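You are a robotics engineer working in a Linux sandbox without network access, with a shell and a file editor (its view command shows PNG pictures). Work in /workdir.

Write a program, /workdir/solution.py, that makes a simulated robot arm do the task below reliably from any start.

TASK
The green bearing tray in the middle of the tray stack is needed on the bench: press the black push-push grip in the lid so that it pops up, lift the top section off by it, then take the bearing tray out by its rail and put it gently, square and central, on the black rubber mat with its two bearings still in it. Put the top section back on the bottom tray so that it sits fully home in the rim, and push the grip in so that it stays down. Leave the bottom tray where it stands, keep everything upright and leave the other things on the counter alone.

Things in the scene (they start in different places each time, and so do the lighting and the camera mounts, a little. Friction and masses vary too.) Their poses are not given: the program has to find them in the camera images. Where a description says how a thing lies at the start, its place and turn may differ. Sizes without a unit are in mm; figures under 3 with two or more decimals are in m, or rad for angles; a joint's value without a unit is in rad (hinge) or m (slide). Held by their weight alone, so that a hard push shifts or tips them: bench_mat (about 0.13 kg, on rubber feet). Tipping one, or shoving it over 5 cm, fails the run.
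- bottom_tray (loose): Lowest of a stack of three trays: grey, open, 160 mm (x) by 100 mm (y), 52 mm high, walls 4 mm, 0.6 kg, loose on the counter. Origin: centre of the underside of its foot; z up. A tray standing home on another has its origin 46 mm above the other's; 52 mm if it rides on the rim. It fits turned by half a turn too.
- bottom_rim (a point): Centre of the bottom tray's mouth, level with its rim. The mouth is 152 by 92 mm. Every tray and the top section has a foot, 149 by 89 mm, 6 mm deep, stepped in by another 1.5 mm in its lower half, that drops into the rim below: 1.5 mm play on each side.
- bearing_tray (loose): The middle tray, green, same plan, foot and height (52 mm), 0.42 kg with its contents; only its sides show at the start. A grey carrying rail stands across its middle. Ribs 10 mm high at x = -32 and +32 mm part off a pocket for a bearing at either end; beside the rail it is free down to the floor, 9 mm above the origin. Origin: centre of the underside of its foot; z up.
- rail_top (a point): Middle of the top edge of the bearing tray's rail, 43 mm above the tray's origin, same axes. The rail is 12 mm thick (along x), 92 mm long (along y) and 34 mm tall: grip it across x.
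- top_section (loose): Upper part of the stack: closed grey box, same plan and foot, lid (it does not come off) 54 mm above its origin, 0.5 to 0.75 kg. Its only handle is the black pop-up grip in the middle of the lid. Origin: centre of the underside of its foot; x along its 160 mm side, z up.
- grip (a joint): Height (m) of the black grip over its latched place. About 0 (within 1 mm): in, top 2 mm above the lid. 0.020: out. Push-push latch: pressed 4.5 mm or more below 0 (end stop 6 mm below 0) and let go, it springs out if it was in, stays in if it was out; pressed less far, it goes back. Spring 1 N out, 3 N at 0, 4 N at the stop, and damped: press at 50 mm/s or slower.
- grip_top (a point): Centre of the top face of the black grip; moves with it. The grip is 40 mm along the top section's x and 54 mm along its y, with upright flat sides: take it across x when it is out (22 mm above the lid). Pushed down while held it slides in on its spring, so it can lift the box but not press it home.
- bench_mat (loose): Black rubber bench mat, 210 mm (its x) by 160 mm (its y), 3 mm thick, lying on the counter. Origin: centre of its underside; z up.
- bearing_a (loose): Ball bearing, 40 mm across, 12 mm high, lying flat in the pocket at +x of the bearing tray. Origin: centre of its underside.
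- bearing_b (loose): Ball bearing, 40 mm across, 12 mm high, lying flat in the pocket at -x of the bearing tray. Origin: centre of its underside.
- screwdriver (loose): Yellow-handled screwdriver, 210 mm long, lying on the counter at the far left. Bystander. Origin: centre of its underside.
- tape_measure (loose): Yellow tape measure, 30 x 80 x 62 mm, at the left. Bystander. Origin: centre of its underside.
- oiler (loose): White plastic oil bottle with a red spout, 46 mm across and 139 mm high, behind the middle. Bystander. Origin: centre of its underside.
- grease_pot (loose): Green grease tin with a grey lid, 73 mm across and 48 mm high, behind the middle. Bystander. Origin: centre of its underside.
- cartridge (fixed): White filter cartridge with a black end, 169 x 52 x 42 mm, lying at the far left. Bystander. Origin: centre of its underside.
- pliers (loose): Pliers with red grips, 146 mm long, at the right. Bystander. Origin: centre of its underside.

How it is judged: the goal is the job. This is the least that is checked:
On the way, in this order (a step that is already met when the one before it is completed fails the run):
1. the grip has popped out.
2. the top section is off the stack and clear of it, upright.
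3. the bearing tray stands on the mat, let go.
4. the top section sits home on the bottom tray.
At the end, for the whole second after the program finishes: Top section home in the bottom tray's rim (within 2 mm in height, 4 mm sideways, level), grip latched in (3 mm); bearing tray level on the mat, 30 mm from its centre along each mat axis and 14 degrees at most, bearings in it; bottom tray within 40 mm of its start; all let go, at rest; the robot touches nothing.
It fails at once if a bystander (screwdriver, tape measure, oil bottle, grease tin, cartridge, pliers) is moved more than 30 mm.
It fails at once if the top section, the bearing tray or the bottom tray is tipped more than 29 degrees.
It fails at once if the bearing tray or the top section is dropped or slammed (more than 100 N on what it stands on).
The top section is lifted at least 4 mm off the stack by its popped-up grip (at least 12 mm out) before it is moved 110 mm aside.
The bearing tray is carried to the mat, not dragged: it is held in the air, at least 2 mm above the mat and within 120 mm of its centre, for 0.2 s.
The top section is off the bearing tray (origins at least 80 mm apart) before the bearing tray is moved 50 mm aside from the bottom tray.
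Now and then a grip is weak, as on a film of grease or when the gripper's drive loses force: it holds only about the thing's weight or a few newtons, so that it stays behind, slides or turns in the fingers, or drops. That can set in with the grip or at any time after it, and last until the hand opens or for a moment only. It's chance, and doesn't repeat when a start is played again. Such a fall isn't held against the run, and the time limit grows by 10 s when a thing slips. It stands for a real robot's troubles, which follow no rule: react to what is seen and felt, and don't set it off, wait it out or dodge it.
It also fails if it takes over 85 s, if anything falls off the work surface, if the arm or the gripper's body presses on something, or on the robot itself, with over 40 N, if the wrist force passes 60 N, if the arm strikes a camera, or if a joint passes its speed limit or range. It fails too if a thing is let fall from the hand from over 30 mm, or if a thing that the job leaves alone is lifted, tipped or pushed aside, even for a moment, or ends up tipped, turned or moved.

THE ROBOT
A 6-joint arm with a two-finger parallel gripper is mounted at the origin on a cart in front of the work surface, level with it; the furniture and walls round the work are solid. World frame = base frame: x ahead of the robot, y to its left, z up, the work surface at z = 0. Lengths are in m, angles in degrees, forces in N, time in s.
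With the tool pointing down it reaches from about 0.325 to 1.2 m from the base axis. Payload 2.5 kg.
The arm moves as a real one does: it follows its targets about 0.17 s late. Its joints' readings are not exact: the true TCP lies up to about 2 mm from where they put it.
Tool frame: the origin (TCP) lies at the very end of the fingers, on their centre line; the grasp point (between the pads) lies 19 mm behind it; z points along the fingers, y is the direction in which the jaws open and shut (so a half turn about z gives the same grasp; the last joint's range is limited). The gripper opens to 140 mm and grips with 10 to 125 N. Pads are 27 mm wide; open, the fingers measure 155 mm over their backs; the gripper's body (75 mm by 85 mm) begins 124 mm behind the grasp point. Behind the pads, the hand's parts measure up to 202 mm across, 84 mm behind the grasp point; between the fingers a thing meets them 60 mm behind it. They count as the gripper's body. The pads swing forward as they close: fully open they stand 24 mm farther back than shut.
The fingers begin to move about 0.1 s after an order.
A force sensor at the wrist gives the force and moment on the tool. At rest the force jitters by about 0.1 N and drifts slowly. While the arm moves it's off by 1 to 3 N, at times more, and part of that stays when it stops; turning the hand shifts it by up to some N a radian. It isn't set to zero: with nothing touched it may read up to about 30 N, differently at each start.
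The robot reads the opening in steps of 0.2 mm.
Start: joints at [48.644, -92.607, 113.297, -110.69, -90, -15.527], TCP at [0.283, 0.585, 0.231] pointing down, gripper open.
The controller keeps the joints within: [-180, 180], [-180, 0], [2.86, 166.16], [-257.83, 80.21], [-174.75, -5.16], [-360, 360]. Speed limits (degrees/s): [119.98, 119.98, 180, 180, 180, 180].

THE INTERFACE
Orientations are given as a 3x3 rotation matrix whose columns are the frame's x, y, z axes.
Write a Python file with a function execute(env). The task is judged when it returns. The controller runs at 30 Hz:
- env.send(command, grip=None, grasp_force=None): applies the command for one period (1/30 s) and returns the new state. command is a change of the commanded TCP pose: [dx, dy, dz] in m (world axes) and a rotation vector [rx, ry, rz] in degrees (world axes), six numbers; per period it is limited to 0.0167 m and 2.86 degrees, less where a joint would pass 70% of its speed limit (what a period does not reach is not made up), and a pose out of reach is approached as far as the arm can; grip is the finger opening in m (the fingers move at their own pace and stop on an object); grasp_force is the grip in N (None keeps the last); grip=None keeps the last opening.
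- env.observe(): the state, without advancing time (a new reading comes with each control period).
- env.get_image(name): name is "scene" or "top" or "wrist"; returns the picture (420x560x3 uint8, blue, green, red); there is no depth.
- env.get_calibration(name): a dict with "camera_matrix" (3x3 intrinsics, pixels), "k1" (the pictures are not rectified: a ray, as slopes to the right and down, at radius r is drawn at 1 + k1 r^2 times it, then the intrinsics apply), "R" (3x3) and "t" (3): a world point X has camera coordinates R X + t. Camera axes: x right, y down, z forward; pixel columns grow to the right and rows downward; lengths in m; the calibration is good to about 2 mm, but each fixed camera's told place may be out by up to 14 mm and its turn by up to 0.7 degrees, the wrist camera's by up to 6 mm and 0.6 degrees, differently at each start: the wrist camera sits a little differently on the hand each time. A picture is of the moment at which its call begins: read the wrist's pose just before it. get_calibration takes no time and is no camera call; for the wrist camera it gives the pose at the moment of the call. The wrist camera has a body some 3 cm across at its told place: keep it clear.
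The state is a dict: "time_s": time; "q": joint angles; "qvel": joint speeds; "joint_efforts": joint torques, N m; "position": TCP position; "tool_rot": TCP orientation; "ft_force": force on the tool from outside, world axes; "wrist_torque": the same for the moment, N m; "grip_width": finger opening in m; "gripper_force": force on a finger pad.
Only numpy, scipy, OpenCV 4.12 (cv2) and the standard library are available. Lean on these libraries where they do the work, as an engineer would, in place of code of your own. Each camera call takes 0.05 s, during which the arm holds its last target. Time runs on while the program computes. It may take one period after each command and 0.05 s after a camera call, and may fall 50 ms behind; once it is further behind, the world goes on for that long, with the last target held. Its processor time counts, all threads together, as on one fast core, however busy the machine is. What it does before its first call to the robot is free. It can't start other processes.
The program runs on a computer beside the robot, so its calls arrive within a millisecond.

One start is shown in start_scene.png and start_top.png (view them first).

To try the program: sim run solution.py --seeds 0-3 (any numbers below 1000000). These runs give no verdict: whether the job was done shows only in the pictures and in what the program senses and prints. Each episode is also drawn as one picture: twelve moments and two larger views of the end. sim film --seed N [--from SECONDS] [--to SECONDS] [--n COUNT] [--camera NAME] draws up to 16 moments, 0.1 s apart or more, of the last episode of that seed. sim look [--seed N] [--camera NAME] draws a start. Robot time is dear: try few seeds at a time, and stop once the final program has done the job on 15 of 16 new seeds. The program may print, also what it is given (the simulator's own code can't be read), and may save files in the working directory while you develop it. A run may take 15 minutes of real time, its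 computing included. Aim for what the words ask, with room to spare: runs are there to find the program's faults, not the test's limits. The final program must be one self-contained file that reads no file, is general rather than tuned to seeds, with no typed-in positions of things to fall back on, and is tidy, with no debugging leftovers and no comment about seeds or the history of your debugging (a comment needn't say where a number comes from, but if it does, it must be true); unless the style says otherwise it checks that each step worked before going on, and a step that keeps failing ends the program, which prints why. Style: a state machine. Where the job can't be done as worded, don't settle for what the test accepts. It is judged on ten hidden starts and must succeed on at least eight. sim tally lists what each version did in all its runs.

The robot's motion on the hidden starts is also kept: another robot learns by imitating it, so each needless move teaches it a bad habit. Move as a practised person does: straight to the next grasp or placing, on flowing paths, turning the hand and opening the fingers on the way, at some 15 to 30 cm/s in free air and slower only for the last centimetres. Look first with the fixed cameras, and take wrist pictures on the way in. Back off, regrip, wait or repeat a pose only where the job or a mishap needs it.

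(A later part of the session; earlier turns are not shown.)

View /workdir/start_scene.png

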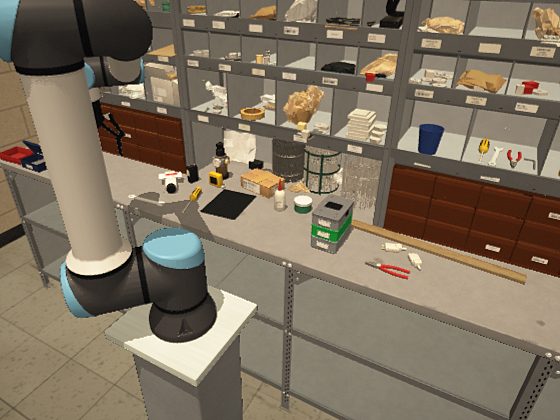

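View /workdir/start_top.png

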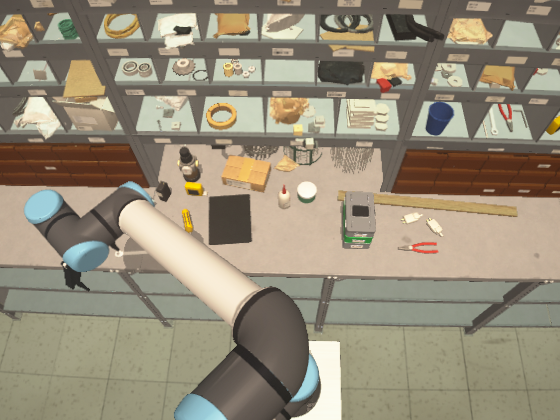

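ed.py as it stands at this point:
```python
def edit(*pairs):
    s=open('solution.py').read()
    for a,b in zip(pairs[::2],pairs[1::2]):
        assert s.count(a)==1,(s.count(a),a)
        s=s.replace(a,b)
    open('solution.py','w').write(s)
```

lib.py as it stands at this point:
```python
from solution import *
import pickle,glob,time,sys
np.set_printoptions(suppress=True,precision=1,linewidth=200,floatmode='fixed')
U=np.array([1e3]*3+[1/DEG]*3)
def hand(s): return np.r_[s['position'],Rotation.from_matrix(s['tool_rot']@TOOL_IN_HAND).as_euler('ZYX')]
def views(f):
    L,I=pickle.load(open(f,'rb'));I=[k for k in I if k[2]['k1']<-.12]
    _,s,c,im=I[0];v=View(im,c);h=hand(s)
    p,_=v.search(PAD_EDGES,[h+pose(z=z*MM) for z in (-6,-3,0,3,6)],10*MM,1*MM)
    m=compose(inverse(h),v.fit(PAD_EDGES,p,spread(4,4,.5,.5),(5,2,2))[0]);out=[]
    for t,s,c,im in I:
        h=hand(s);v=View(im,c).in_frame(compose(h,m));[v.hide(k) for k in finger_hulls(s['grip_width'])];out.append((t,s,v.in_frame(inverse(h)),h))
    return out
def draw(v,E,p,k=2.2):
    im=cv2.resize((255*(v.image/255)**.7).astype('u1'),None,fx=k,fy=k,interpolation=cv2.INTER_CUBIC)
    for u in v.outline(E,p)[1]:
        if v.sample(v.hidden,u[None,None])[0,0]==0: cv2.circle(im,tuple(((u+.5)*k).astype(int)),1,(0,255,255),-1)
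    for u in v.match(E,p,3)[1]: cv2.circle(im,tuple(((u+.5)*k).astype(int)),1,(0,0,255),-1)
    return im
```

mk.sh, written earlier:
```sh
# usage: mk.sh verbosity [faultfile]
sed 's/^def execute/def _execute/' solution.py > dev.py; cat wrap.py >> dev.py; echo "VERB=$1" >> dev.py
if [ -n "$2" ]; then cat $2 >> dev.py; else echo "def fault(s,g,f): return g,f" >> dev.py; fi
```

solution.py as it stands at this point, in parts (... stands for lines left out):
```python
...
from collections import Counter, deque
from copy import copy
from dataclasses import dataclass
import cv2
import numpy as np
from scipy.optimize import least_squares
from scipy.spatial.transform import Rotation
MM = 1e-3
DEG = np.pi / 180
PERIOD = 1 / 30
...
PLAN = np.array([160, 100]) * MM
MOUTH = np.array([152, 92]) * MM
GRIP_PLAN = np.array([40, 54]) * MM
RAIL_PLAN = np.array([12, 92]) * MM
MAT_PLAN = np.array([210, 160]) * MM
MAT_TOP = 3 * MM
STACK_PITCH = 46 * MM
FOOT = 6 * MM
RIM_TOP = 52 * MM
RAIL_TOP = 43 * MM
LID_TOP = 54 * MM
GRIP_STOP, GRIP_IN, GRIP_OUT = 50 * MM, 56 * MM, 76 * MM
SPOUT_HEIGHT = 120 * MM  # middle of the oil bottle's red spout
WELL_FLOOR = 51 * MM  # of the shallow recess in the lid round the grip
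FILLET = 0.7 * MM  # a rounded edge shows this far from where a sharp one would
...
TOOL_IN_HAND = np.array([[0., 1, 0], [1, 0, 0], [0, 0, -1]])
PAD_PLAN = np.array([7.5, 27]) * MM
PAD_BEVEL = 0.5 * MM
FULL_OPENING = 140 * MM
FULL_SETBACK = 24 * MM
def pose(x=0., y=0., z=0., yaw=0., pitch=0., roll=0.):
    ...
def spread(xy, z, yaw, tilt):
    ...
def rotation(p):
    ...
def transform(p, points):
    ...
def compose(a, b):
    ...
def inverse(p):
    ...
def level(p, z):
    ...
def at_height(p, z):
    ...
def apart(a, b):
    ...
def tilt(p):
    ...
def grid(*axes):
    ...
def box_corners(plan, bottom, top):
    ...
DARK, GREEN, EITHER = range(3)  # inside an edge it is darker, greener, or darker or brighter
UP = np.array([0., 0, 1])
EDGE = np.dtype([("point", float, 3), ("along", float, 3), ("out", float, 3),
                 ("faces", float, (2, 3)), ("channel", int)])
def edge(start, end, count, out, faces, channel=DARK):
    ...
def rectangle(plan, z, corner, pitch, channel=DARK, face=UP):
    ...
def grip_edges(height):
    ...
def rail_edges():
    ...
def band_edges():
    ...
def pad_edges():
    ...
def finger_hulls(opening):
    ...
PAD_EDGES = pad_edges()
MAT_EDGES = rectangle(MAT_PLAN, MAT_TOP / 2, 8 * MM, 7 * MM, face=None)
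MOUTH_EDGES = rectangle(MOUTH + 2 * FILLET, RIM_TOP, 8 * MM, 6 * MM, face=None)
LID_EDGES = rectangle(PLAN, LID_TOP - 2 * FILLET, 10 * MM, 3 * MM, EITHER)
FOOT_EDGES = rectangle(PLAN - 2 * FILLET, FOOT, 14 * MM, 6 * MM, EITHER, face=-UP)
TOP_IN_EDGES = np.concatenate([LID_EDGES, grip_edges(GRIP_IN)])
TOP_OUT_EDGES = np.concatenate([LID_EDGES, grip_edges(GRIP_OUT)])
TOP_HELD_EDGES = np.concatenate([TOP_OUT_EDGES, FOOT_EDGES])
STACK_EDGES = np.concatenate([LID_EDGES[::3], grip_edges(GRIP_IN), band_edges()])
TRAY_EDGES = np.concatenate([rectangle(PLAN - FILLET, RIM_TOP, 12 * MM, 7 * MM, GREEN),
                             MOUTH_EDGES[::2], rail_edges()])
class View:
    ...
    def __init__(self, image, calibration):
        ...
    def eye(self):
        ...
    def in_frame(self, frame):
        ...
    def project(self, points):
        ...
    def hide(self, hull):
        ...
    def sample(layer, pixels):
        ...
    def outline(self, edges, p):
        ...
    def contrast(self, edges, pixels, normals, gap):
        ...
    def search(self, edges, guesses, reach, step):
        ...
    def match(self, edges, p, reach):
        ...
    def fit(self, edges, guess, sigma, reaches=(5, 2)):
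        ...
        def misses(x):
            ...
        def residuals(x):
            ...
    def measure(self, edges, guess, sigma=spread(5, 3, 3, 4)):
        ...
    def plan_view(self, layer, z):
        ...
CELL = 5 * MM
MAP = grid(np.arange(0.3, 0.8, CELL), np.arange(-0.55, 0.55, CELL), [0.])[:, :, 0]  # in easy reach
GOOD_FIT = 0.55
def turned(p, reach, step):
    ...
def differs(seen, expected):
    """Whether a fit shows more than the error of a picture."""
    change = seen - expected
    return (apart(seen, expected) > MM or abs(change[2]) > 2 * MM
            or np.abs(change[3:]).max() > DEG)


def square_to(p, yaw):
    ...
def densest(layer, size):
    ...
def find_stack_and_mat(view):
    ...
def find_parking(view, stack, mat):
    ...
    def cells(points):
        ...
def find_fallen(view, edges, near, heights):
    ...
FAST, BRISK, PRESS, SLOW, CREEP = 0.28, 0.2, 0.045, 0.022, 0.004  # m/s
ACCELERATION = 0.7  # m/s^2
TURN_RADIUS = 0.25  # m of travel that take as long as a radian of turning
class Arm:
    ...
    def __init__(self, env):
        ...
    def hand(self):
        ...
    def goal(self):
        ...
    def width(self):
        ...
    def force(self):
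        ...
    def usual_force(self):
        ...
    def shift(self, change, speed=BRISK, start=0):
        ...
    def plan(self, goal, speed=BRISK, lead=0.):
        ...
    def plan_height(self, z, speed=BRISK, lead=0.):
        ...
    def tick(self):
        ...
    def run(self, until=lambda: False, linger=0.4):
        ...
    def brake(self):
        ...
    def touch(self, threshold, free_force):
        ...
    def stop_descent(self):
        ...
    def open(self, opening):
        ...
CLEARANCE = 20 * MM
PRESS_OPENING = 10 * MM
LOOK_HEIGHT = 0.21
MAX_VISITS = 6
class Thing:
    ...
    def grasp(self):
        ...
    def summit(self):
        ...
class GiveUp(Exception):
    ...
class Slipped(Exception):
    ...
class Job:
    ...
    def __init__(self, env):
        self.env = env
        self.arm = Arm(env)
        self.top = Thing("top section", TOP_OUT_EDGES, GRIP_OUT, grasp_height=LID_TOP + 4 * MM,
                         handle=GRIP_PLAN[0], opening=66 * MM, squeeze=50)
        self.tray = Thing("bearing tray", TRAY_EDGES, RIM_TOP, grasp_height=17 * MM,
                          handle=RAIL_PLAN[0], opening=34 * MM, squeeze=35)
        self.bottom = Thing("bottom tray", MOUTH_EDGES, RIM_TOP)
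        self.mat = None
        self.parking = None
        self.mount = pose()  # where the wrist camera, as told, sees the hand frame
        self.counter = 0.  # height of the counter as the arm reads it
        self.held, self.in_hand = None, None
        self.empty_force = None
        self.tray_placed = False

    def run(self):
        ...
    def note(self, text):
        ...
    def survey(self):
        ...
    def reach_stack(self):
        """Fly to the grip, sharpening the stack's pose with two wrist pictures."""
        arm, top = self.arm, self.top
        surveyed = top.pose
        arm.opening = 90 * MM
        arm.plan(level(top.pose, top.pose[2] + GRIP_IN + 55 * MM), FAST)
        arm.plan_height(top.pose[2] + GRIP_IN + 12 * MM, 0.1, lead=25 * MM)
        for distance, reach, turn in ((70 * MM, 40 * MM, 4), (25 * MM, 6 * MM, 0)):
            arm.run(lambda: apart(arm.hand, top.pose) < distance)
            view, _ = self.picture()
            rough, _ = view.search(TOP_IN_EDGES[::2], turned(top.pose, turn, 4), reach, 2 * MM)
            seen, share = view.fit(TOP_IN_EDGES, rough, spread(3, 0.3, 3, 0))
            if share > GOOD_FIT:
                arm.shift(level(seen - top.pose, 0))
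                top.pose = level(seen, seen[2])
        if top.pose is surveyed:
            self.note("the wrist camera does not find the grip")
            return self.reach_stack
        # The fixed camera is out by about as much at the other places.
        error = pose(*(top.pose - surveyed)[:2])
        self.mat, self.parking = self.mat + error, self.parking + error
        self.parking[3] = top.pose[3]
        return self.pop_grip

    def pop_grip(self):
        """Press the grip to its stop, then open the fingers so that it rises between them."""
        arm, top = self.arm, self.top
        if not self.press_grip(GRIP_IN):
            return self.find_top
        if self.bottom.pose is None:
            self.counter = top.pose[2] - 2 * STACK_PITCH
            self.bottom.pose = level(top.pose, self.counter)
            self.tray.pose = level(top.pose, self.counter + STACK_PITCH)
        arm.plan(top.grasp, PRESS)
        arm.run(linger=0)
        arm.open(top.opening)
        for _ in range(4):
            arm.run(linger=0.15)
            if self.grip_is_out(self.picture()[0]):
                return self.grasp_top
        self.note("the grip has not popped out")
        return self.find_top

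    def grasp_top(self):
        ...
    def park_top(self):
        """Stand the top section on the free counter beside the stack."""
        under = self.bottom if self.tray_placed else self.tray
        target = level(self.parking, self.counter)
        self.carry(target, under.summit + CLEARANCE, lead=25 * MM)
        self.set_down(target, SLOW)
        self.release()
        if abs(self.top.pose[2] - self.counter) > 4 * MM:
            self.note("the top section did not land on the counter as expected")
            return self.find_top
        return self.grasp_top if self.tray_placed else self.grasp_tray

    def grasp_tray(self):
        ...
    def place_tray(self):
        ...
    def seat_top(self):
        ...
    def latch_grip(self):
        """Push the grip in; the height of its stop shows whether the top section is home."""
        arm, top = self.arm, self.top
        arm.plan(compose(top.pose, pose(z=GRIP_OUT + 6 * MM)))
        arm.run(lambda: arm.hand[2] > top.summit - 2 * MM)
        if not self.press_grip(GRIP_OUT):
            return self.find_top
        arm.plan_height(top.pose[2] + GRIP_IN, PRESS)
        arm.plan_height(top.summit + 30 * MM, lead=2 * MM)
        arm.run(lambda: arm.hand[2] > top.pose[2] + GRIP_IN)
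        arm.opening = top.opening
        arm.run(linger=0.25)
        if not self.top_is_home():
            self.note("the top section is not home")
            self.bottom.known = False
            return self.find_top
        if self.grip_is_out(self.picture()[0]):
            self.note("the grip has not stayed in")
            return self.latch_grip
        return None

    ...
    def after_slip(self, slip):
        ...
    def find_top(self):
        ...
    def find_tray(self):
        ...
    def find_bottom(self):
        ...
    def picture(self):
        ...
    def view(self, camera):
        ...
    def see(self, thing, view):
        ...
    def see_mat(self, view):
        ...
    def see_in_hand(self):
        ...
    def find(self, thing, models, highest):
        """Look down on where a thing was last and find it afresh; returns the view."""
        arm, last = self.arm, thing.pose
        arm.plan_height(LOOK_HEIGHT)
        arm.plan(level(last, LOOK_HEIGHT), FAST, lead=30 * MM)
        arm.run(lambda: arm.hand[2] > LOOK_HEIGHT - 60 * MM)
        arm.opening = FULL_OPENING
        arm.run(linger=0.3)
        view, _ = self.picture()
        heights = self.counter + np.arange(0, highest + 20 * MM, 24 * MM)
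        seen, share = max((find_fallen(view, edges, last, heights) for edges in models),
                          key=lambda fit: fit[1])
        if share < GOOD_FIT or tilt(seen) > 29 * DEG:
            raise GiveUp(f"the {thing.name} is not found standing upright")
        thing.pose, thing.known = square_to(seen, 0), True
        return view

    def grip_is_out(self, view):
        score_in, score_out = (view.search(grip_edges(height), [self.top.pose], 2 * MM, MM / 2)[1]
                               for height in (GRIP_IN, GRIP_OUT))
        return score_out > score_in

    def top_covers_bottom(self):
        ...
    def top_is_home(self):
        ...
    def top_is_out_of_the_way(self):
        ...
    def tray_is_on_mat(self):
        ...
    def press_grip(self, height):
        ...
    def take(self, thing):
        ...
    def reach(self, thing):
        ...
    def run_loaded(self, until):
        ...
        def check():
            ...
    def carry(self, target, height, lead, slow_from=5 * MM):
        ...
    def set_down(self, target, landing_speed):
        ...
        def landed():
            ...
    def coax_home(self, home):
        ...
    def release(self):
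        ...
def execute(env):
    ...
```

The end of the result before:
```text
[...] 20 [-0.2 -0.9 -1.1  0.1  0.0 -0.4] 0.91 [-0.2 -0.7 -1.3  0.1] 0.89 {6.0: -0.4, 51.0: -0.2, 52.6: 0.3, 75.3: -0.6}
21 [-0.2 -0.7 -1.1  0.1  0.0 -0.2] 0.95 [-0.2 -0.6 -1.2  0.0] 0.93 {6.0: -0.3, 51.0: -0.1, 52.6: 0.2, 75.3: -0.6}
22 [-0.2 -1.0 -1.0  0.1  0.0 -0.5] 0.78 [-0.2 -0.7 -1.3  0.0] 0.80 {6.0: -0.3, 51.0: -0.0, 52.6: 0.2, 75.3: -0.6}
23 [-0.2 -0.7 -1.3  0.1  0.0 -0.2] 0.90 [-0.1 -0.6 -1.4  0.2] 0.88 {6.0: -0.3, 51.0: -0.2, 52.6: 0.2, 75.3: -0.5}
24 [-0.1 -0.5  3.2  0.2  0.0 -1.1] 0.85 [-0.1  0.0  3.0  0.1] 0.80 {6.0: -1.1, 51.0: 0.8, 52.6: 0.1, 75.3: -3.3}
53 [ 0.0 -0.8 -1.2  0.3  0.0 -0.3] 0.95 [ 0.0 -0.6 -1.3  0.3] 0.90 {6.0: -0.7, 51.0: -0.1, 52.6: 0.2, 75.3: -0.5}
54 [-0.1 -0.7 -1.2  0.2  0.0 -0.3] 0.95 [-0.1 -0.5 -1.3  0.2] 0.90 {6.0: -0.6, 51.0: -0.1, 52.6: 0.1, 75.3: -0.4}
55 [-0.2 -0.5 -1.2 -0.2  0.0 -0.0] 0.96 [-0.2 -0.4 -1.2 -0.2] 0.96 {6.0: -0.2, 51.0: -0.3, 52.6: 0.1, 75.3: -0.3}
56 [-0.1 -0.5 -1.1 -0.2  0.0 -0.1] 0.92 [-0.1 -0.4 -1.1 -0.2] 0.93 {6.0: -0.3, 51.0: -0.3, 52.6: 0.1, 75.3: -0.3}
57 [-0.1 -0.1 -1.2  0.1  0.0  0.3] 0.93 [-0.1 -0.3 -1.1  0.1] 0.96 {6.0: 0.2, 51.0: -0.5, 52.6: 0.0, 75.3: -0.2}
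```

```bash
cd /workdir; python3 - <<'E'
from ed import edit
edit("apart(seen, expected) > MM or abs(change[2]) > 2 * MM","apart(seen, expected) > 1.2 * MM or abs(change[2]) > 2.5 * MM",
"        arm.opening = 90 * MM\n","",
"GRIP_IN + 55 * MM), FAST)","GRIP_IN + 65 * MM), FAST)",
"""        self.parking[3] = top.pose[3]
""","""        self.parking[3] = top.pose[3]
        self.place_stack(top.pose)
""",
"""        if self.bottom.pose is None:
            self.counter = top.pose[2] - 2 * STACK_PITCH
            self.bottom.pose = level(top.pose, self.counter)
            self.tray.pose = level(top.pose, self.counter + STACK_PITCH)
""","",
"""            if self.grip_is_out(self.picture()[0]):
                return self.grasp_top
""","""            view, _ = self.picture()
            if self.grip_is_out(view):
                seen, share = view.fit(top.edges, top.pose, spread(2, 1, 1, 0))
                if self.stack_whole:
                    self.place_stack(level((seen + top.pose) / 2, top.pose[2])
                                     if share > GOOD_FIT else top.pose)
                return self.grasp_top
""",
"        self.tray_placed = False\n","        self.stack_whole = True\n        self.tray_placed = False\n",
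"""        under = self.bottom if""","""        self.stack_whole = False
        under = self.bottom if""",
"    def grip_is_out(",'''    def place_stack(self, top):
        """Take the whole stack's place, and the counter's height, from the top section's pose."""
        self.counter = top[2] - 2 * STACK_PITCH
        for tier, thing in enumerate((self.bottom, self.tray, self.top)):
            thing.pose = level(top, self.counter + tier * STACK_PITCH)

    def grip_is_out(''')
E
sh mk.sh 2; sim run dev.py --seeds 0-1
```

```text
seed 0: ran (21.37 s, 0.17 s of it while the program computed)
  peaks (forces smoothed over 0.04 s; joint_speed as a share of its limit): {'wrist_N': 11.58, 'joint_speed': 0.36}
  printed:
          fit ['STACK_EDGES'] [593.8 143.7  92.0 -24.3   0.0   0.0] 0.96
          fit ['MAT_EDGES'] [ 512.1 -198.4    0.0    3.4    0.0    0.0] 1.00
          fit ['PAD_EDGES'] [ 1.7 -3.9  0.3  0.2  0.5 -0.1] 1.00
    0.3 survey F0 [593.8 143.7  92.0 -24.3   0.0   0.0] [ 512.1 -198.4    3.4]
          fit ['TOP_IN_EDGES'] [584.9 150.0  91.6 -23.6   0.0   0.0] 0.83
          fit ['TOP_IN_EDGES'] [584.8 149.4  90.8 -23.7   0.0   0.0] 0.95
    2.5 reach_stack F3 [584.8 149.4  90.8 -23.7   0.0   0.0] [584.8 149.4  44.8 -23.7   0.0   0.0] [ 503.1 -192.6    3.4]
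          grip in/out ['0.48', '0.98']
          fit ['TOP_OUT_EDGES'] [584.4 148.7  90.5 -23.5   0.0   0.0] 0.92
    4.8 pop_grip F13 [584.6 149.1  91.1 -23.6   0.0   0.0] [584.6 149.1  45.1 -23.6   0.0   0.0] [ 503.1 -192.6    3.4]
    5.0 grasp_top F0 [584.6 149.1  91.1 -23.6   0.0   0.0] [584.6 149.1  45.1 -23.6   0.0   0.0] [ 503.1 -192.6    3.4]
          fit ['TOP_HELD_EDGES'] [ -0.1  -1.2 -59.3   0.0   0.0  -0.0] 0.98
          fit ['TOP_HELD_EDGES'] [ -0.1  -1.2 -59.3   0.0   0.0   0.0] 0.98
    7.3 park_top F9 [525.8  15.8  -0.7 -23.7   0.1  -0.0] [584.6 149.1  45.1 -23.6   0.0   0.0] [ 503.1 -192.6    3.4]
          fit ['TRAY_EDGES'] [584.3 148.9  45.1 -23.7  -0.1  -0.0] 0.97
          fit ['TRAY_EDGES'] [584.3 149.0  45.1 -23.7   0.0   0.0] 0.97
    9.4 grasp_tray F9 [525.8  15.8  -0.7 -23.7   0.1  -0.0] [584.6 149.1  45.1 -23.6   0.0   0.0] [ 503.1 -192.6    3.4]
          fit ['TRAY_EDGES'] [ -0.1  -0.2 -17.1   0.0   0.0  -0.0] 0.85
          fit ['TRAY_EDGES'] [ -0.1  -0.2 -17.1   0.0   0.0   0.0] 0.87
          fit ['MAT_EDGES'] [ 507.9 -192.5   -0.8    4.1    0.0    0.0] 1.00
          fit ['TRAY_EDGES'] [ 508.1 -192.5    3.1    4.1   -0.3    0.2] 0.88
          fit ['TRAY_EDGES'] [ 507.9 -192.7    3.1    4.1    0.0    0.0] 0.86
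    13.1 place_tray F10 [525.8  15.8  -0.7 -23.7   0.1  -0.0] [ 508.0 -192.6    2.6    4.1    0.0    0.0] [ 507.9 -192.5    4.1]
          fit ['TOP_OUT_EDGES'] [526.2  15.9  -1.1 -23.6  -0.2   0.3] 1.00
          fit ['TOP_OUT_EDGES'] [526.0  15.7  -1.1 -23.6   0.0   0.0] 0.99
    15.0 grasp_top F3 [525.8  15.8  -0.7 -23.7   0.1  -0.0] [ 508.0 -192.6    2.6    4.1    0.0    0.0] [ 507.9 -192.5    4.1]
          fit ['TOP_HELD_EDGES'] [ -0.1  -0.4 -59.7  -0.0   0.0   0.0] 0.92
          fit ['TOP_HELD_EDGES'] [ -0.1  -0.4 -59.7  -0.0   0.0   0.0] 0.92
    17.2 seat_top F10 [584.7 149.2  45.7 -23.6   0.1  -0.0] [ 508.0 -192.6    2.6    4.1    0.0    0.0] [ 507.9 -192.5    4.1]
          grip in/out ['1.00', '0.52']
    20.1 latch_grip F13 [584.7 149.2  45.1 -23.6   0.1  -0.0] [ 508.0 -192.6    2.6    4.1    0.0    0.0] [ 507.9 -192.5    4.1]
    20.0 s: done: bearing tray on the mat, top section home, grip latched
    d/run_28810.pkl
seed 1: ran (22.95 s, 0.18 s of it while the program computed)
  peaks (forces smoothed over 0.04 s; joint_speed as a share of its limit): {'wrist_N': 13.82, 'joint_speed': 0.31}
  printed:
          fit ['STACK_EDGES'] [ 526.6 -173.1   92.0    9.7    0.0    0.0] 0.90
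          fit ['MAT_EDGES'] [553.6 236.9   0.0  -1.7   0.0   0.0] 1.00
          fit ['PAD_EDGES'] [-3.7 -2.8 -0.6  0.2  0.1  0.2] 0.97
    0.3 survey F0 [ 526.6 -173.1   92.0    9.7    0.0    0.0] [553.6 236.9  -1.7]
          fit ['TOP_IN_EDGES'] [ 541.8 -192.0   92.1    9.6    0.0    0.0] 0.81
          fit ['TOP_IN_EDGES'] [ 541.5 -191.7   91.8    9.9    0.0    0.0] 0.83
    3.6 reach_stack F3 [ 541.5 -191.7   91.8    9.9    0.0    0.0] [ 541.5 -191.7   45.8    9.9    0.0    0.0] [568.4 218.3  -1.7]
          grip in/out ['0.49', '1.00']
          fit ['TOP_OUT_EDGES'] [ 541.1 -192.3   90.6    9.7    0.0    0.0] 0.99
    5.9 pop_grip F14 [ 541.3 -192.0   91.0    9.8    0.0    0.0] [ 541.3 -192.0   45.0    9.8    0.0    0.0] [568.4 218.3  -1.7]
    6.1 grasp_top F2 [ 541.3 -192.0   91.0    9.8    0.0    0.0] [ 541.3 -192.0   45.0    9.8    0.0    0.0] [568.4 218.3  -1.7]
          fit ['TOP_HELD_EDGES'] [ -0.1  -1.1 -59.7   0.1   0.0  -0.3] 0.91
          fit ['TOP_HELD_EDGES'] [ -0.1  -0.8 -59.8   0.0   0.0   0.0] 0.92
    8.4 park_top F8 [529.7 -43.5  -0.7   9.9   0.1   0.0] [ 541.3 -192.0   45.0    9.8    0.0    0.0] [568.4 218.3  -1.7]
          fit ['TRAY_EDGES'] [ 541.6 -192.1   45.3   10.0   -0.5   -0.5] 0.86
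          fit ['TRAY_EDGES'] [ 541.2 -192.1   45.2    9.9    0.0    0.0] 0.84
    10.5 grasp_tray F11 [529.7 -43.5  -0.7   9.9   0.1   0.0] [ 541.3 -192.0   45.0    9.8    0.0    0.0] [568.4 218.3  -1.7]
          fit ['TRAY_EDGES'] [  0.0   0.2 -16.9  -0.0   0.0  -0.2] 0.93
          fit ['TRAY_EDGES'] [  0.0   0.4 -16.9  -0.0   0.0   0.0] 0.95
          fit ['MAT_EDGES'] [567.6 219.0  -0.4  -1.5   0.0   0.0] 0.98
          fit ['TRAY_EDGES'] [567.9 219.1   3.0  -1.4  -0.2  -0.2] 0.98
          fit ['TRAY_EDGES'] [567.8 219.3   3.0  -1.5   0.0   0.0] 0.98
    14.4 place_tray F12 [529.7 -43.5  -0.7   9.9   0.1   0.0] [567.8 219.0   2.5  -1.5   0.0  -0.0] [567.6 219.0  -1.5]
          fit ['TOP_OUT_EDGES'] [530.2 -43.8  -0.8   9.9   0.0  -0.0] 0.98
          fit ['TOP_OUT_EDGES'] [530.2 -43.8  -0.8   9.9   0.0   0.0] 0.98
    16.5 grasp_top F3 [529.7 -43.5  -0.7   9.9   0.1   0.0] [567.8 219.0   2.5  -1.5   0.0  -0.0] [567.6 219.0  -1.5]
          fit ['TOP_HELD_EDGES'] [  0.1  -1.1 -59.3   0.1   0.0  -0.6] 0.91
          fit ['TOP_HELD_EDGES'] [  0.1  -0.7 -59.5  -0.1   0.0   0.0] 0.90
    18.8 seat_top F9 [ 541.3 -192.1   45.7    9.8    0.0    0.0] [567.8 219.0   2.5  -1.5   0.0  -0.0] [567.6 219.0  -1.5]
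          grip in/out ['0.80', '0.66']
    21.6 latch_grip F16 [ 541.3 -192.1   45.1    9.8    0.0    0.0] [567.8 219.0   2.5  -1.5   0.0  -0.0] [567.6 219.0  -1.5]
    21.6 s: done: bearing tray on the mat, top section home, grip latched
    d/run_45415.pkl
seed 0 drawn, picture: /workdir/pics/film_14_0.png
seed 1 drawn, picture: /workdir/pics/film_14_1.png
2 run
```

View /workdir/pics/film_14_1.png

```bash
cd /workdir; cat > tr.py <<'E'
from lib import *
L,I=pickle.load(open('d/run_%s.pkl'%sys.argv[1],'rb'));a,b,k=float(sys.argv[2]),float(sys.argv[3]),int(sys.argv[4])
for i in range(1,len(L),k):
    n,c,s=L[i];p=L[i-1][2]
    if a<s['time_s']<b: print('%.2f'%s['time_s'],n[:7],s['position']*1e3,'v%.0f'%(np.linalg.norm(s['position']-p['position'])/(s['time_s']-p['time_s'])*1e3),s['ft_force']-L[0][2]['ft_force'],'%.1f %.0f'%(s['grip_width']*1e3,s['gripper_force']))
E
python3 tr.py 45415 3.3 30 3 | tr -s ' '
```

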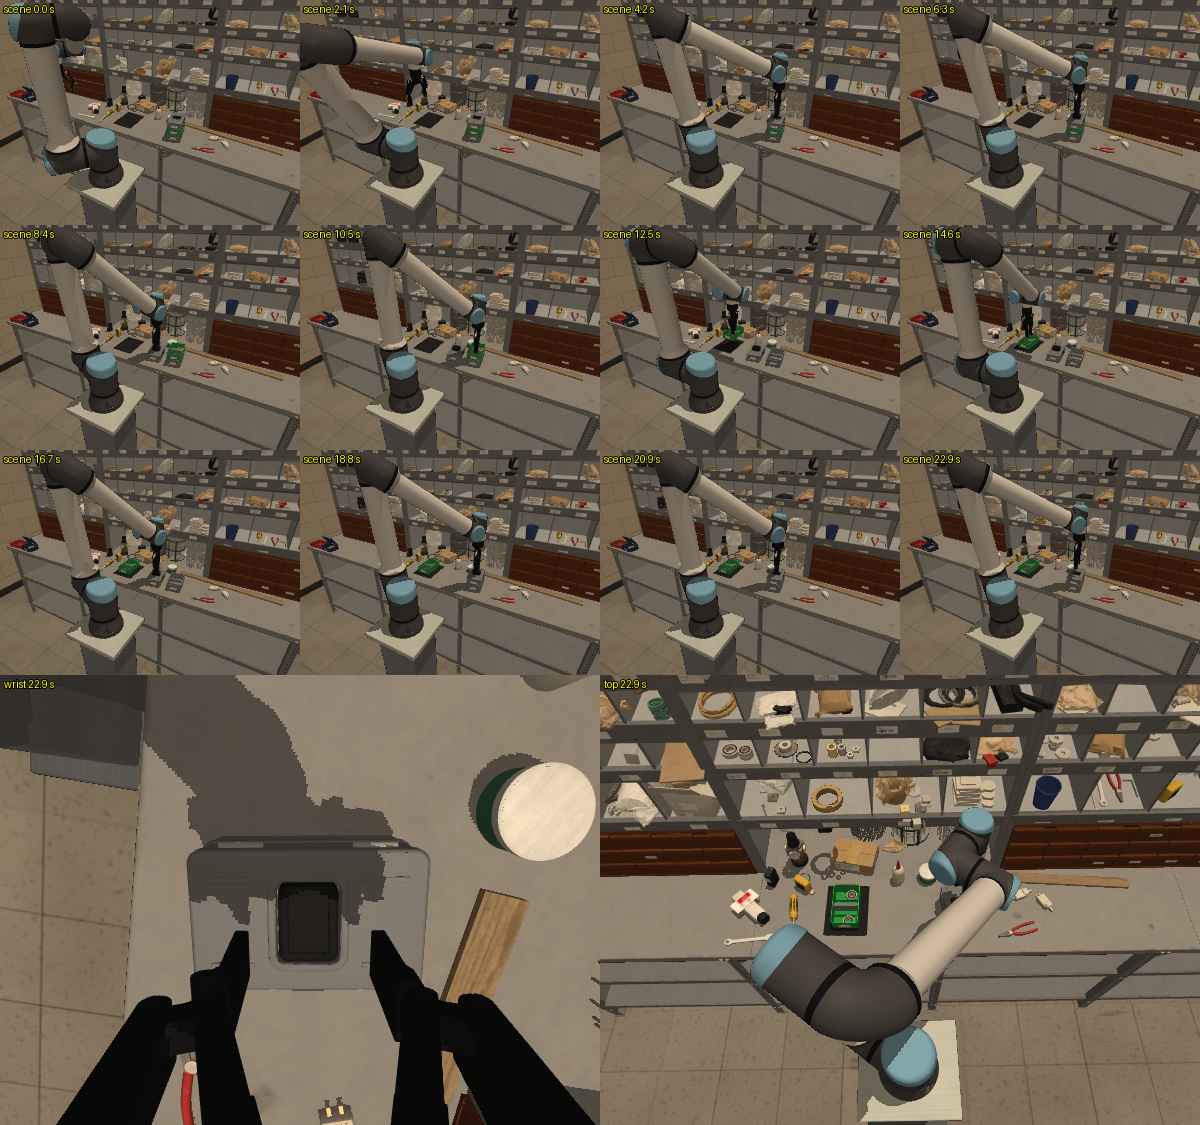

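```text
3.40 reach_s [ 516.6 -140.7 213.8] v184 [0.8 0.1 0.3] 139.9 0
3.50 reach_s [ 523.0 -158.1 210.8] v193 [-0.5 0.7 0.5] 139.9 0
3.60 reach_s [ 530.6 -173.8 203.5] v183 [ 0.6 -0.2 -1.0] 139.9 0
3.75 pop_gri [ 538.7 -187.4 191.3] v96 [2.0 0.3 0.1] 139.9 0
3.85 pop_gri [ 540.7 -190.5 183.5] v88 [ 1.1 0.8 -0.8] 117.7 0
3.95 pop_gri [ 541.3 -191.4 174.2] v95 [-0.4 0.4 -1.8] 92.7 0
4.05 pop_gri [ 541.3 -191.6 165.8] v75 [ 0.7 1.4 -0.6] 67.6 0
4.15 pop_gri [ 541.4 -191.7 160.2] v50 [0.8 0.5 0.1] 42.6 0
4.25 pop_gri [ 541.5 -191.7 155.5] v45 [ 0.6 0.3 -0.3] 17.6 0
4.35 pop_gri [ 541.5 -191.7 151.0] v45 [0.8 0.7 0.4] 10.1 0
4.45 pop_gri [ 541.5 -191.7 146.9] v36 [-0.0 1.1 3.0] 10.1 1
4.55 pop_gri [ 541.5 -191.8 144.7] v16 [0.1 1.4 2.9] 10.1 1
4.65 pop_gri [ 541.5 -191.8 143.5] v10 [-0.4 1.2 3.1] 10.1 1
4.75 pop_gri [ 541.5 -191.8 142.8] v6 [-0.6 1.7 3.2] 10.1 2
4.85 pop_gri [ 541.5 -191.7 142.1] v6 [-0.6 1.7 3.2] 10.1 2
4.95 pop_gri [ 541.5 -191.8 141.6] v6 [-1.0 1.4 3.2] 10.1 2
5.05 pop_gri [ 541.5 -191.8 141.0] v4 [-2.8 2.5 8.3] 10.1 4
5.15 pop_gri [ 541.6 -191.9 141.0] v3 [-4.2 3.4 10.8] 10.1 5
5.25 pop_gri [ 541.5 -191.7 141.8] v15 [-0.5 1.7 2.0] 10.1 1
5.35 pop_gri [ 541.5 -191.7 144.5] v32 [-0.7 1.0 2.4] 10.1 1
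5.45 pop_gri [ 541.5 -191.8 147.3] v25 [-0.9 1.6 2.4] 10.1 1
5.55 pop_gri [ 541.5 -191.9 148.6] v9 [-0.8 0.5 2.3] 32.3 1
5.65 pop_gri [ 541.5 -191.8 148.9] v3 [ 0.5 0.8 -0.1] 57.2 0
5.75 pop_gri [ 541.4 -191.7 149.0] v1 [ 0.5 0.9 -0.1] 66.0 0
5.90 grasp_t [ 541.5 -191.7 149.0] v0 [ 0.5 0.8 -0.0] 66.0 0
6.00 grasp_t [ 541.5 -191.7 149.1] v1 [ 0.3 0.7 -0.1] 60.0 0
6.10 grasp_t [ 541.4 -191.7 149.0] v1 [1.1 1.7 0.0] 37.3 53
6.20 park_to [ 541.5 -191.7 149.1] v2 [0.5 0.9 0.0] 37.3 53
6.30 park_to [ 541.1 -191.5 150.8] v28 [ 0.3 1.0 -8.3] 37.3 53
6.40 park_to [ 540.8 -191.3 157.9] v90 [ 0.5 1.6 -6.4] 37.3 53
6.50 park_to [ 541.1 -191.1 167.1] v83 [ 0.9 -0.4 -5.5] 37.3 53
6.60 park_to [ 541.0 -187.3 172.2] v70 [ 0.6 -1.1 -5.9] 37.3 53
6.70 park_to [ 540.0 -175.2 173.9] v155 [-0.6 -3.2 -5.4] 37.3 53
6.80 park_to [ 538.5 -154.4 174.3] v230 [-0.3 0.4 -7.8] 37.3 53
6.90 park_to [ 536.6 -129.0 174.5] v264 [ 0.6 0.2 -6.8] 37.3 53
7.00 park_to [ 534.6 -102.0 174.5] v272 [-0.1 0.7 -6.4] 37.3 53
7.10 park_to [532.6 -76.6 174.4] v240 [-0.1 3.0 -5.3] 37.3 53
7.20 park_to [531.1 -58.0 171.5] v163 [-0.4 3.5 -5.1] 37.3 53
7.35 park_to [529.8 -46.1 158.0] v110 [-0.7 1.2 -4.6] 37.3 53
7.45 park_to [529.9 -44.2 144.3] v158 [ 1.1 1.1 -4.0] 37.3 53
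7.55 park_to [529.8 -43.6 126.3] v188 [-0.1 -0.0 -5.7] 37.3 53
7.65 park_to [529.7 -43.4 107.0] v196 [-0.0 -0.1 -5.8] 37.3 53
7.75 park_to [529.6 -43.3 87.8] v186 [-0.0 -0.5 -6.0] 37.3 53
7.85 park_to [529.2 -43.1 72.7] v128 [-0.3 1.5 -8.2] 37.3 53
7.95 park_to [529.1 -43.0 64.8] v60 [ 1.1 1.0 -6.6] 37.3 53
8.05 park_to [529.3 -43.1 60.9] v32 [ 0.2 1.2 -6.9] 37.3 53
8.15 park_to [529.5 -43.2 58.6] v21 [ 0.8 0.5 -6.0] 37.3 53
8.25 park_to [529.9 -43.4 56.8] v17 [-2.3 1.8 0.6] 37.3 53
8.35 park_to [530.0 -43.4 56.2] v4 [ 0.0 0.9 -0.3] 43.3 0
8.45 grasp_t [530.4 -43.6 57.0] v5 [0.7 0.8 0.0] 65.3 0
8.55 grasp_t [530.4 -43.6 57.4] v6 [ 0.4 1.0 -0.3] 66.0 0
8.65 grasp_t [530.2 -43.5 60.3] v47 [ 0.2 0.9 -1.4] 66.0 0
8.75 grasp_t [530.2 -43.5 70.1] v125 [ 1.0 0.7 -1.2] 66.0 0
8.85 grasp_t [530.5 -43.7 85.9] v170 [ 0.8 -0.1 -0.0] 66.0 0
8.95 grasp_t [530.9 -44.3 101.9] v148 [0.1 1.3 0.5] 60.0 0
9.05 grasp_t [531.2 -48.2 111.7] v95 [1.1 2.1 0.5] 36.0 0
9.15 grasp_t [532.0 -60.1 115.4] v153 [0.3 2.5 1.0] 33.9 0
9.25 grasp_t [533.6 -80.6 116.5] v228 [1.3 1.8 0.7] 33.9 0
9.35 grasp_t [ 535.5 -105.9 116.9] v264 [-0.1 0.2 0.1] 33.9 0
9.45 grasp_t [ 537.6 -132.8 117.1] v271 [-0.2 1.7 -0.3] 33.9 0
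9.55 grasp_t [ 539.4 -158.2 117.1] v241 [1.1 0.5 0.6] 33.9 0
9.70 grasp_t [ 541.0 -183.0 116.3] v135 [ 1.0 -0.9 0.5] 33.9 0
9.80 grasp_t [ 541.4 -189.1 113.1] v66 [ 0.7 -0.3 2.4] 33.9 0
9.90 grasp_t [ 541.7 -191.3 103.1] v126 [0.4 0.2 0.8] 33.9 0
10.00 grasp_t [ 541.6 -192.0 87.8] v160 [ 1.3 1.1 -0.2] 33.9 0
10.10 grasp_t [ 541.3 -191.9 73.6] v126 [ 1.6 0.8 -1.2] 33.9 0
10.20 grasp_t [ 541.1 -191.8 65.9] v55 [ 0.6 1.0 -0.2] 33.9 0
10.30 grasp_t [ 541.1 -191.9 63.1] v18 [ 1.0 0.5 -0.2] 33.9 0
10.40 grasp_t [ 541.2 -191.9 62.3] v6 [ 0.7 0.8 -0.1] 28.2 0
10.50 grasp_t [ 541.4 -192.1 62.3] v7 [0.3 1.5 5.5] 10.5 35
10.60 place_t [ 541.4 -192.1 62.3] v1 [0.5 0.8 2.1] 10.5 35
10.70 place_t [ 540.9 -191.7 63.4] v24 [ 0.3 0.7 -5.2] 10.5 34
10.80 place_t [ 540.7 -191.6 70.4] v94 [-0.2 1.7 -5.8] 10.5 34
10.90 place_t [ 540.9 -191.7 83.5] v142 [ 0.5 1.2 -3.8] 10.5 34
11.00 place_t [ 541.3 -191.5 97.7] v135 [ 0.4 -0.7 -2.7] 10.5 34
11.10 place_t [ 541.7 -187.8 107.1] v92 [ 0.1 -1.2 -2.5] 10.5 34
11.20 place_t [ 542.5 -175.9 110.8] v153 [ 0.1 -0.8 -3.0] 10.5 34
11.30 place_t [ 543.9 -155.5 111.9] v226 [-0.3 0.8 -3.5] 10.5 34
11.40 place_t [ 545.6 -130.5 112.2] v258 [ 1.3 0.0 -5.8] 10.5 34
11.50 place_t [ 547.4 -103.9 112.3] v268 [ 0.1 0.1 -4.7] 10.5 34
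11.60 place_t [549.2 -76.8 112.3] v272 [-1.0 0.7 -4.3] 10.5 34
11.70 place_t [551.0 -49.5 112.3] v274 [-0.2 0.6 -5.5] 10.5 34
11.80 place_t [552.8 -22.3 112.3] v274 [ 1.1 1.6 -4.0] 10.5 34
11.90 place_t [554.6 5.0 112.3] v275 [ 0.1 1.3 -2.3] 10.5 34
12.00 place_t [556.4 32.3 112.3] v274 [ 1.9 -0.6 -4.8] 10.5 34
12.10 place_t [558.2 59.6 112.3] v274 [ 2.3 1.8 -6.0] 10.5 34
12.20 place_t [560.0 86.9 112.3] v275 [ 0.4 1.3 -3.0] 10.5 34
12.30 place_t [561.8 114.2 112.3] v274 [ 1.4 0.3 -3.7] 10.5 34
12.40 place_t [563.6 141.5 112.3] v274 [ 0.9 -0.2 -3.0] 10.5 34
12.50 place_t [565.4 168.4 112.4] v266 [-0.5 1.2 -2.4] 10.5 34
12.60 place_t [566.9 191.9 111.8] v216 [ 0.5 2.8 -2.8] 10.5 34
12.75 place_t [568.2 211.9 102.8] v131 [ 0.1 1.1 -3.9] 10.5 34
12.85 place_t [568.2 216.3 93.0] v115 [ 0.8 1.1 -2.7] 10.5 34
12.95 place_t [568.0 218.0 78.2] v163 [ 1.1 1.1 -2.5] 10.5 34
13.05 place_t [567.7 218.6 60.6] v181 [-0.1 1.0 -3.6] 10.5 34
13.15 place_t [567.4 218.7 43.4] v162 [ 0.3 1.6 -4.5] 10.5 34
13.25 place_t [567.1 218.7 31.4] v97 [ 1.1 1.2 -5.3] 10.5 34
13.35 place_t [567.1 218.8 25.5] v46 [ 0.8 0.4 -4.8] 10.5 34
13.45 place_t [567.2 218.8 22.5] v25 [ 0.3 0.1 -4.3] 10.5 34
13.55 place_t [567.5 218.8 21.0] v11 [ 0.5 0.6 -4.0] 10.5 34
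13.65 place_t [567.6 218.9 20.3] v6 [ 0.6 0.5 -4.2] 10.5 34
13.75 place_t [567.8 218.8 19.8] v5 [-0.4 -0.7 -1.3] 10.5 34
13.85 place_t [567.8 218.8 19.7] v1 [-6.4 -1.2 8.7] 10.5 36
13.95 place_t [568.1 218.9 19.7] v3 [ 0.4 0.6 -0.1] 32.3 0
14.05 place_t [568.1 218.9 19.8] v2 [ 0.5 0.5 -0.2] 33.9 0
14.15 place_t [567.9 218.9 21.1] v25 [ 0.9 0.5 -0.8] 33.9 0
14.25 place_t [567.8 218.8 27.9] v92 [ 0.3 -0.1 -0.0] 33.9 0
14.35 place_t [568.0 218.9 41.6] v154 [ 0.3 0.4 -0.2] 33.9 0
14.50 grasp_t [568.5 218.9 64.2] v129 [-0.0 1.6 -1.5] 33.9 0
14.60 grasp_t [568.3 218.5 77.7] v136 [ 0.9 1.5 -0.0] 39.8 0
14.70 grasp_t [568.0 214.7 88.4] v106 [1.2 1.8 1.0] 64.1 0
14.80 grasp_t [566.2 202.8 93.3] v155 [1.3 1.7 0.4] 66.0 0
14.90 grasp_t [563.2 182.5 94.7] v227 [1.0 0.2 0.3] 66.0 0
15.00 grasp_t [559.7 157.7 95.2] v259 [1.2 0.1 1.4] 66.0 0
15.10 grasp_t [555.9 131.2 95.4] v270 [ 0.0 -0.2 0.3] 66.0 0
15.20 grasp_t [552.0 104.3 95.4] v272 [-0.1 -0.3 -1.6] 66.0 0
15.30 grasp_t [548.1 77.3 95.4] v273 [ 0.1 1.7 -0.9] 66.0 0
15.40 grasp_t [544.2 50.1 95.5] v274 [1.3 0.4 0.7] 66.0 0
15.50 grasp_t [540.2 23.1 95.4] v274 [ 0.9 1.0 -0.2] 66.0 0
15.60 grasp_t [536.4 -3.0 95.4] v254 [-0.3 -0.2 -0.3] 66.0 0
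15.70 grasp_t [533.2 -24.0 95.3] v186 [-0.2 -1.6 -0.9] 66.0 0
15.85 grasp_t [530.8 -39.3 92.6] v66 [ 0.2 -0.0 1.3] 66.0 0
15.95 grasp_t [530.5 -42.4 84.9] v103 [0.8 0.1 1.2] 66.0 0
16.05 grasp_t [530.1 -43.3 72.5] v125 [ 0.2 0.3 -1.2] 66.0 0
16.15 grasp_t [529.7 -43.4 63.0] v75 [ 0.2 0.9 -1.0] 66.0 0
16.25 grasp_t [529.6 -43.5 59.0] v26 [ 0.5 1.0 -0.7] 66.0 0
16.35 grasp_t [529.7 -43.5 57.8] v7 [ 0.4 0.7 -0.1] 66.0 0
16.45 grasp_t [529.7 -43.5 57.4] v3 [ 0.6 0.8 -0.1] 43.7 0
16.55 seat_to [529.8 -43.5 57.4] v1 [0.6 1.2 0.3] 37.3 53
16.65 seat_to [529.7 -43.5 58.0] v13 [ 1.8 0.8 -1.8] 37.3 53
16.75 seat_to [529.0 -43.2 62.2] v67 [-0.1 1.0 -7.9] 37.3 53
16.85 seat_to [529.0 -43.2 74.1] v144 [ 1.1 0.6 -8.3] 37.3 53
16.95 seat_to [529.3 -43.4 91.1] v179 [ 0.7 0.6 -5.1] 37.3 53
17.05 seat_to [529.7 -43.9 108.6] v168 [ 0.6 1.5 -5.3] 37.3 53
17.15 seat_to [530.1 -47.9 120.9] v115 [ 1.0 3.5 -4.9] 37.3 53
17.25 seat_to [531.0 -59.8 126.3] v156 [ 0.0 2.9 -6.2] 37.3 53
17.35 seat_to [532.6 -80.3 127.9] v229 [ 0.4 1.2 -7.3] 37.3 53
17.45 seat_to [ 534.7 -105.6 128.5] v263 [ 0.5 1.2 -5.1] 37.3 53
17.55 seat_to [ 536.8 -132.5 128.7] v271 [ 1.3 1.5 -7.6] 37.3 53
17.65 seat_to [ 538.8 -157.9 128.7] v242 [ 0.0 -1.2 -6.2] 37.3 53
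17.75 seat_to [ 540.1 -176.8 128.7] v160 [ 0.1 -0.9 -5.3] 37.3 53
17.90 seat_to [ 540.8 -188.8 124.7] v56 [ 0.8 0.5 -5.7] 37.3 53
18.00 seat_to [ 541.0 -190.9 119.5] v62 [ 0.6 0.4 -6.1] 37.3 53
18.10 seat_to [ 540.8 -191.4 114.3] v44 [ 0.9 0.8 -6.6] 37.3 53
18.20 seat_to [ 540.9 -191.7 111.3] v26 [ 0.8 0.8 -6.0] 37.3 53
18.30 seat_to [ 541.0 -191.9 109.0] v23 [ 0.7 1.0 -6.2] 37.3 53
18.40 seat_to [ 541.2 -192.0 106.8] v22 [ 0.9 0.6 -6.2] 37.3 53
18.50 seat_to [ 541.3 -192.1 105.0] v17 [ 0.3 0.8 -5.9] 37.3 53
18.60 seat_to [ 541.5 -192.2 103.4] v14 [-1.6 2.0 0.7] 37.3 53
18.70 seat_to [ 541.6 -192.2 102.9] v4 [ 0.5 0.8 -0.1] 43.3 0
18.80 latch_g [ 541.8 -192.4 103.5] v5 [0.6 0.7 0.1] 65.3 0
18.90 latch_g [ 541.7 -192.4 104.0] v8 [ 0.6 0.5 -0.3] 66.0 0
19.00 latch_g [ 541.6 -192.3 107.4] v51 [ 0.3 1.0 -1.4] 66.0 0
19.10 latch_g [ 541.5 -192.2 115.5] v89 [ 0.5 0.9 -0.3] 66.0 0
19.20 latch_g [ 541.6 -192.3 123.0] v62 [0.2 0.5 0.7] 66.0 0
19.30 latch_g [ 541.6 -192.3 126.0] v15 [0.6 0.7 0.3] 60.0 0
19.40 latch_g [ 541.5 -192.3 124.7] v24 [0.9 0.3 0.1] 35.3 0
19.50 latch_g [ 541.4 -192.2 121.5] v37 [0.6 0.9 0.3] 11.4 0
19.60 latch_g [ 541.5 -192.2 117.6] v40 [1.0 0.9 1.7] 10.1 1
19.70 latch_g [ 541.5 -192.2 113.4] v42 [0.5 0.8 2.4] 10.1 1
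19.80 latch_g [ 541.5 -192.2 109.2] v43 [1.4 1.0 2.8] 10.1 1
19.90 latch_g [ 541.5 -192.2 104.9] v41 [0.2 2.0 3.9] 10.1 2
20.00 latch_g [ 541.5 -192.2 101.0] v36 [0.8 1.4 2.7] 10.1 2
20.10 latch_g [ 541.5 -192.2 98.7] v18 [0.8 1.6 2.0] 10.1 1
20.20 latch_g [ 541.5 -192.2 97.5] v9 [0.6 2.0 3.4] 10.1 2
20.30 latch_g [ 541.5 -192.2 96.8] v6 [0.5 1.7 2.9] 10.1 2
20.40 latch_g [ 541.5 -192.2 96.2] v4 [0.4 1.7 3.0] 10.1 2
20.50 latch_g [ 541.5 -192.2 95.5] v7 [0.5 1.8 3.1] 10.1 2
20.60 latch_g [ 541.6 -192.2 95.1] v4 [-1.7 3.1 9.1] 10.1 5
20.70 latch_g [ 541.6 -192.3 95.0] v2 [-3.3 4.2 12.1] 10.1 6
20.80 latch_g [ 541.5 -192.1 95.8] v13 [0.7 1.2 2.4] 10.1 1
20.90 latch_g [ 541.4 -192.1 98.2] v27 [0.3 0.8 2.2] 10.1 1
21.00 latch_g [ 541.4 -192.1 101.7] v43 [ 0.5 1.0 -0.5] 10.1 0
21.10 latch_g [ 541.1 -192.0 109.4] v99 [ 0.6 0.9 -1.1] 10.1 0
21.20 latch_g [ 541.3 -192.1 122.5] v143 [-0.1 1.3 -1.3] 32.3 0
21.30 latch_g [ 541.6 -192.3 136.7] v134 [1.0 0.7 1.0] 57.2 0
21.40 latch_g [ 541.7 -192.4 145.9] v71 [0.1 0.2 1.1] 66.0 0
21.50 latch_g [ 541.6 -192.3 149.6] v24 [0.3 0.7 0.1] 66.0 0
21.60 latch_g [ 541.4 -192.2 150.6] v6 [ 0.4 0.6 -0.0] 66.0 0
```

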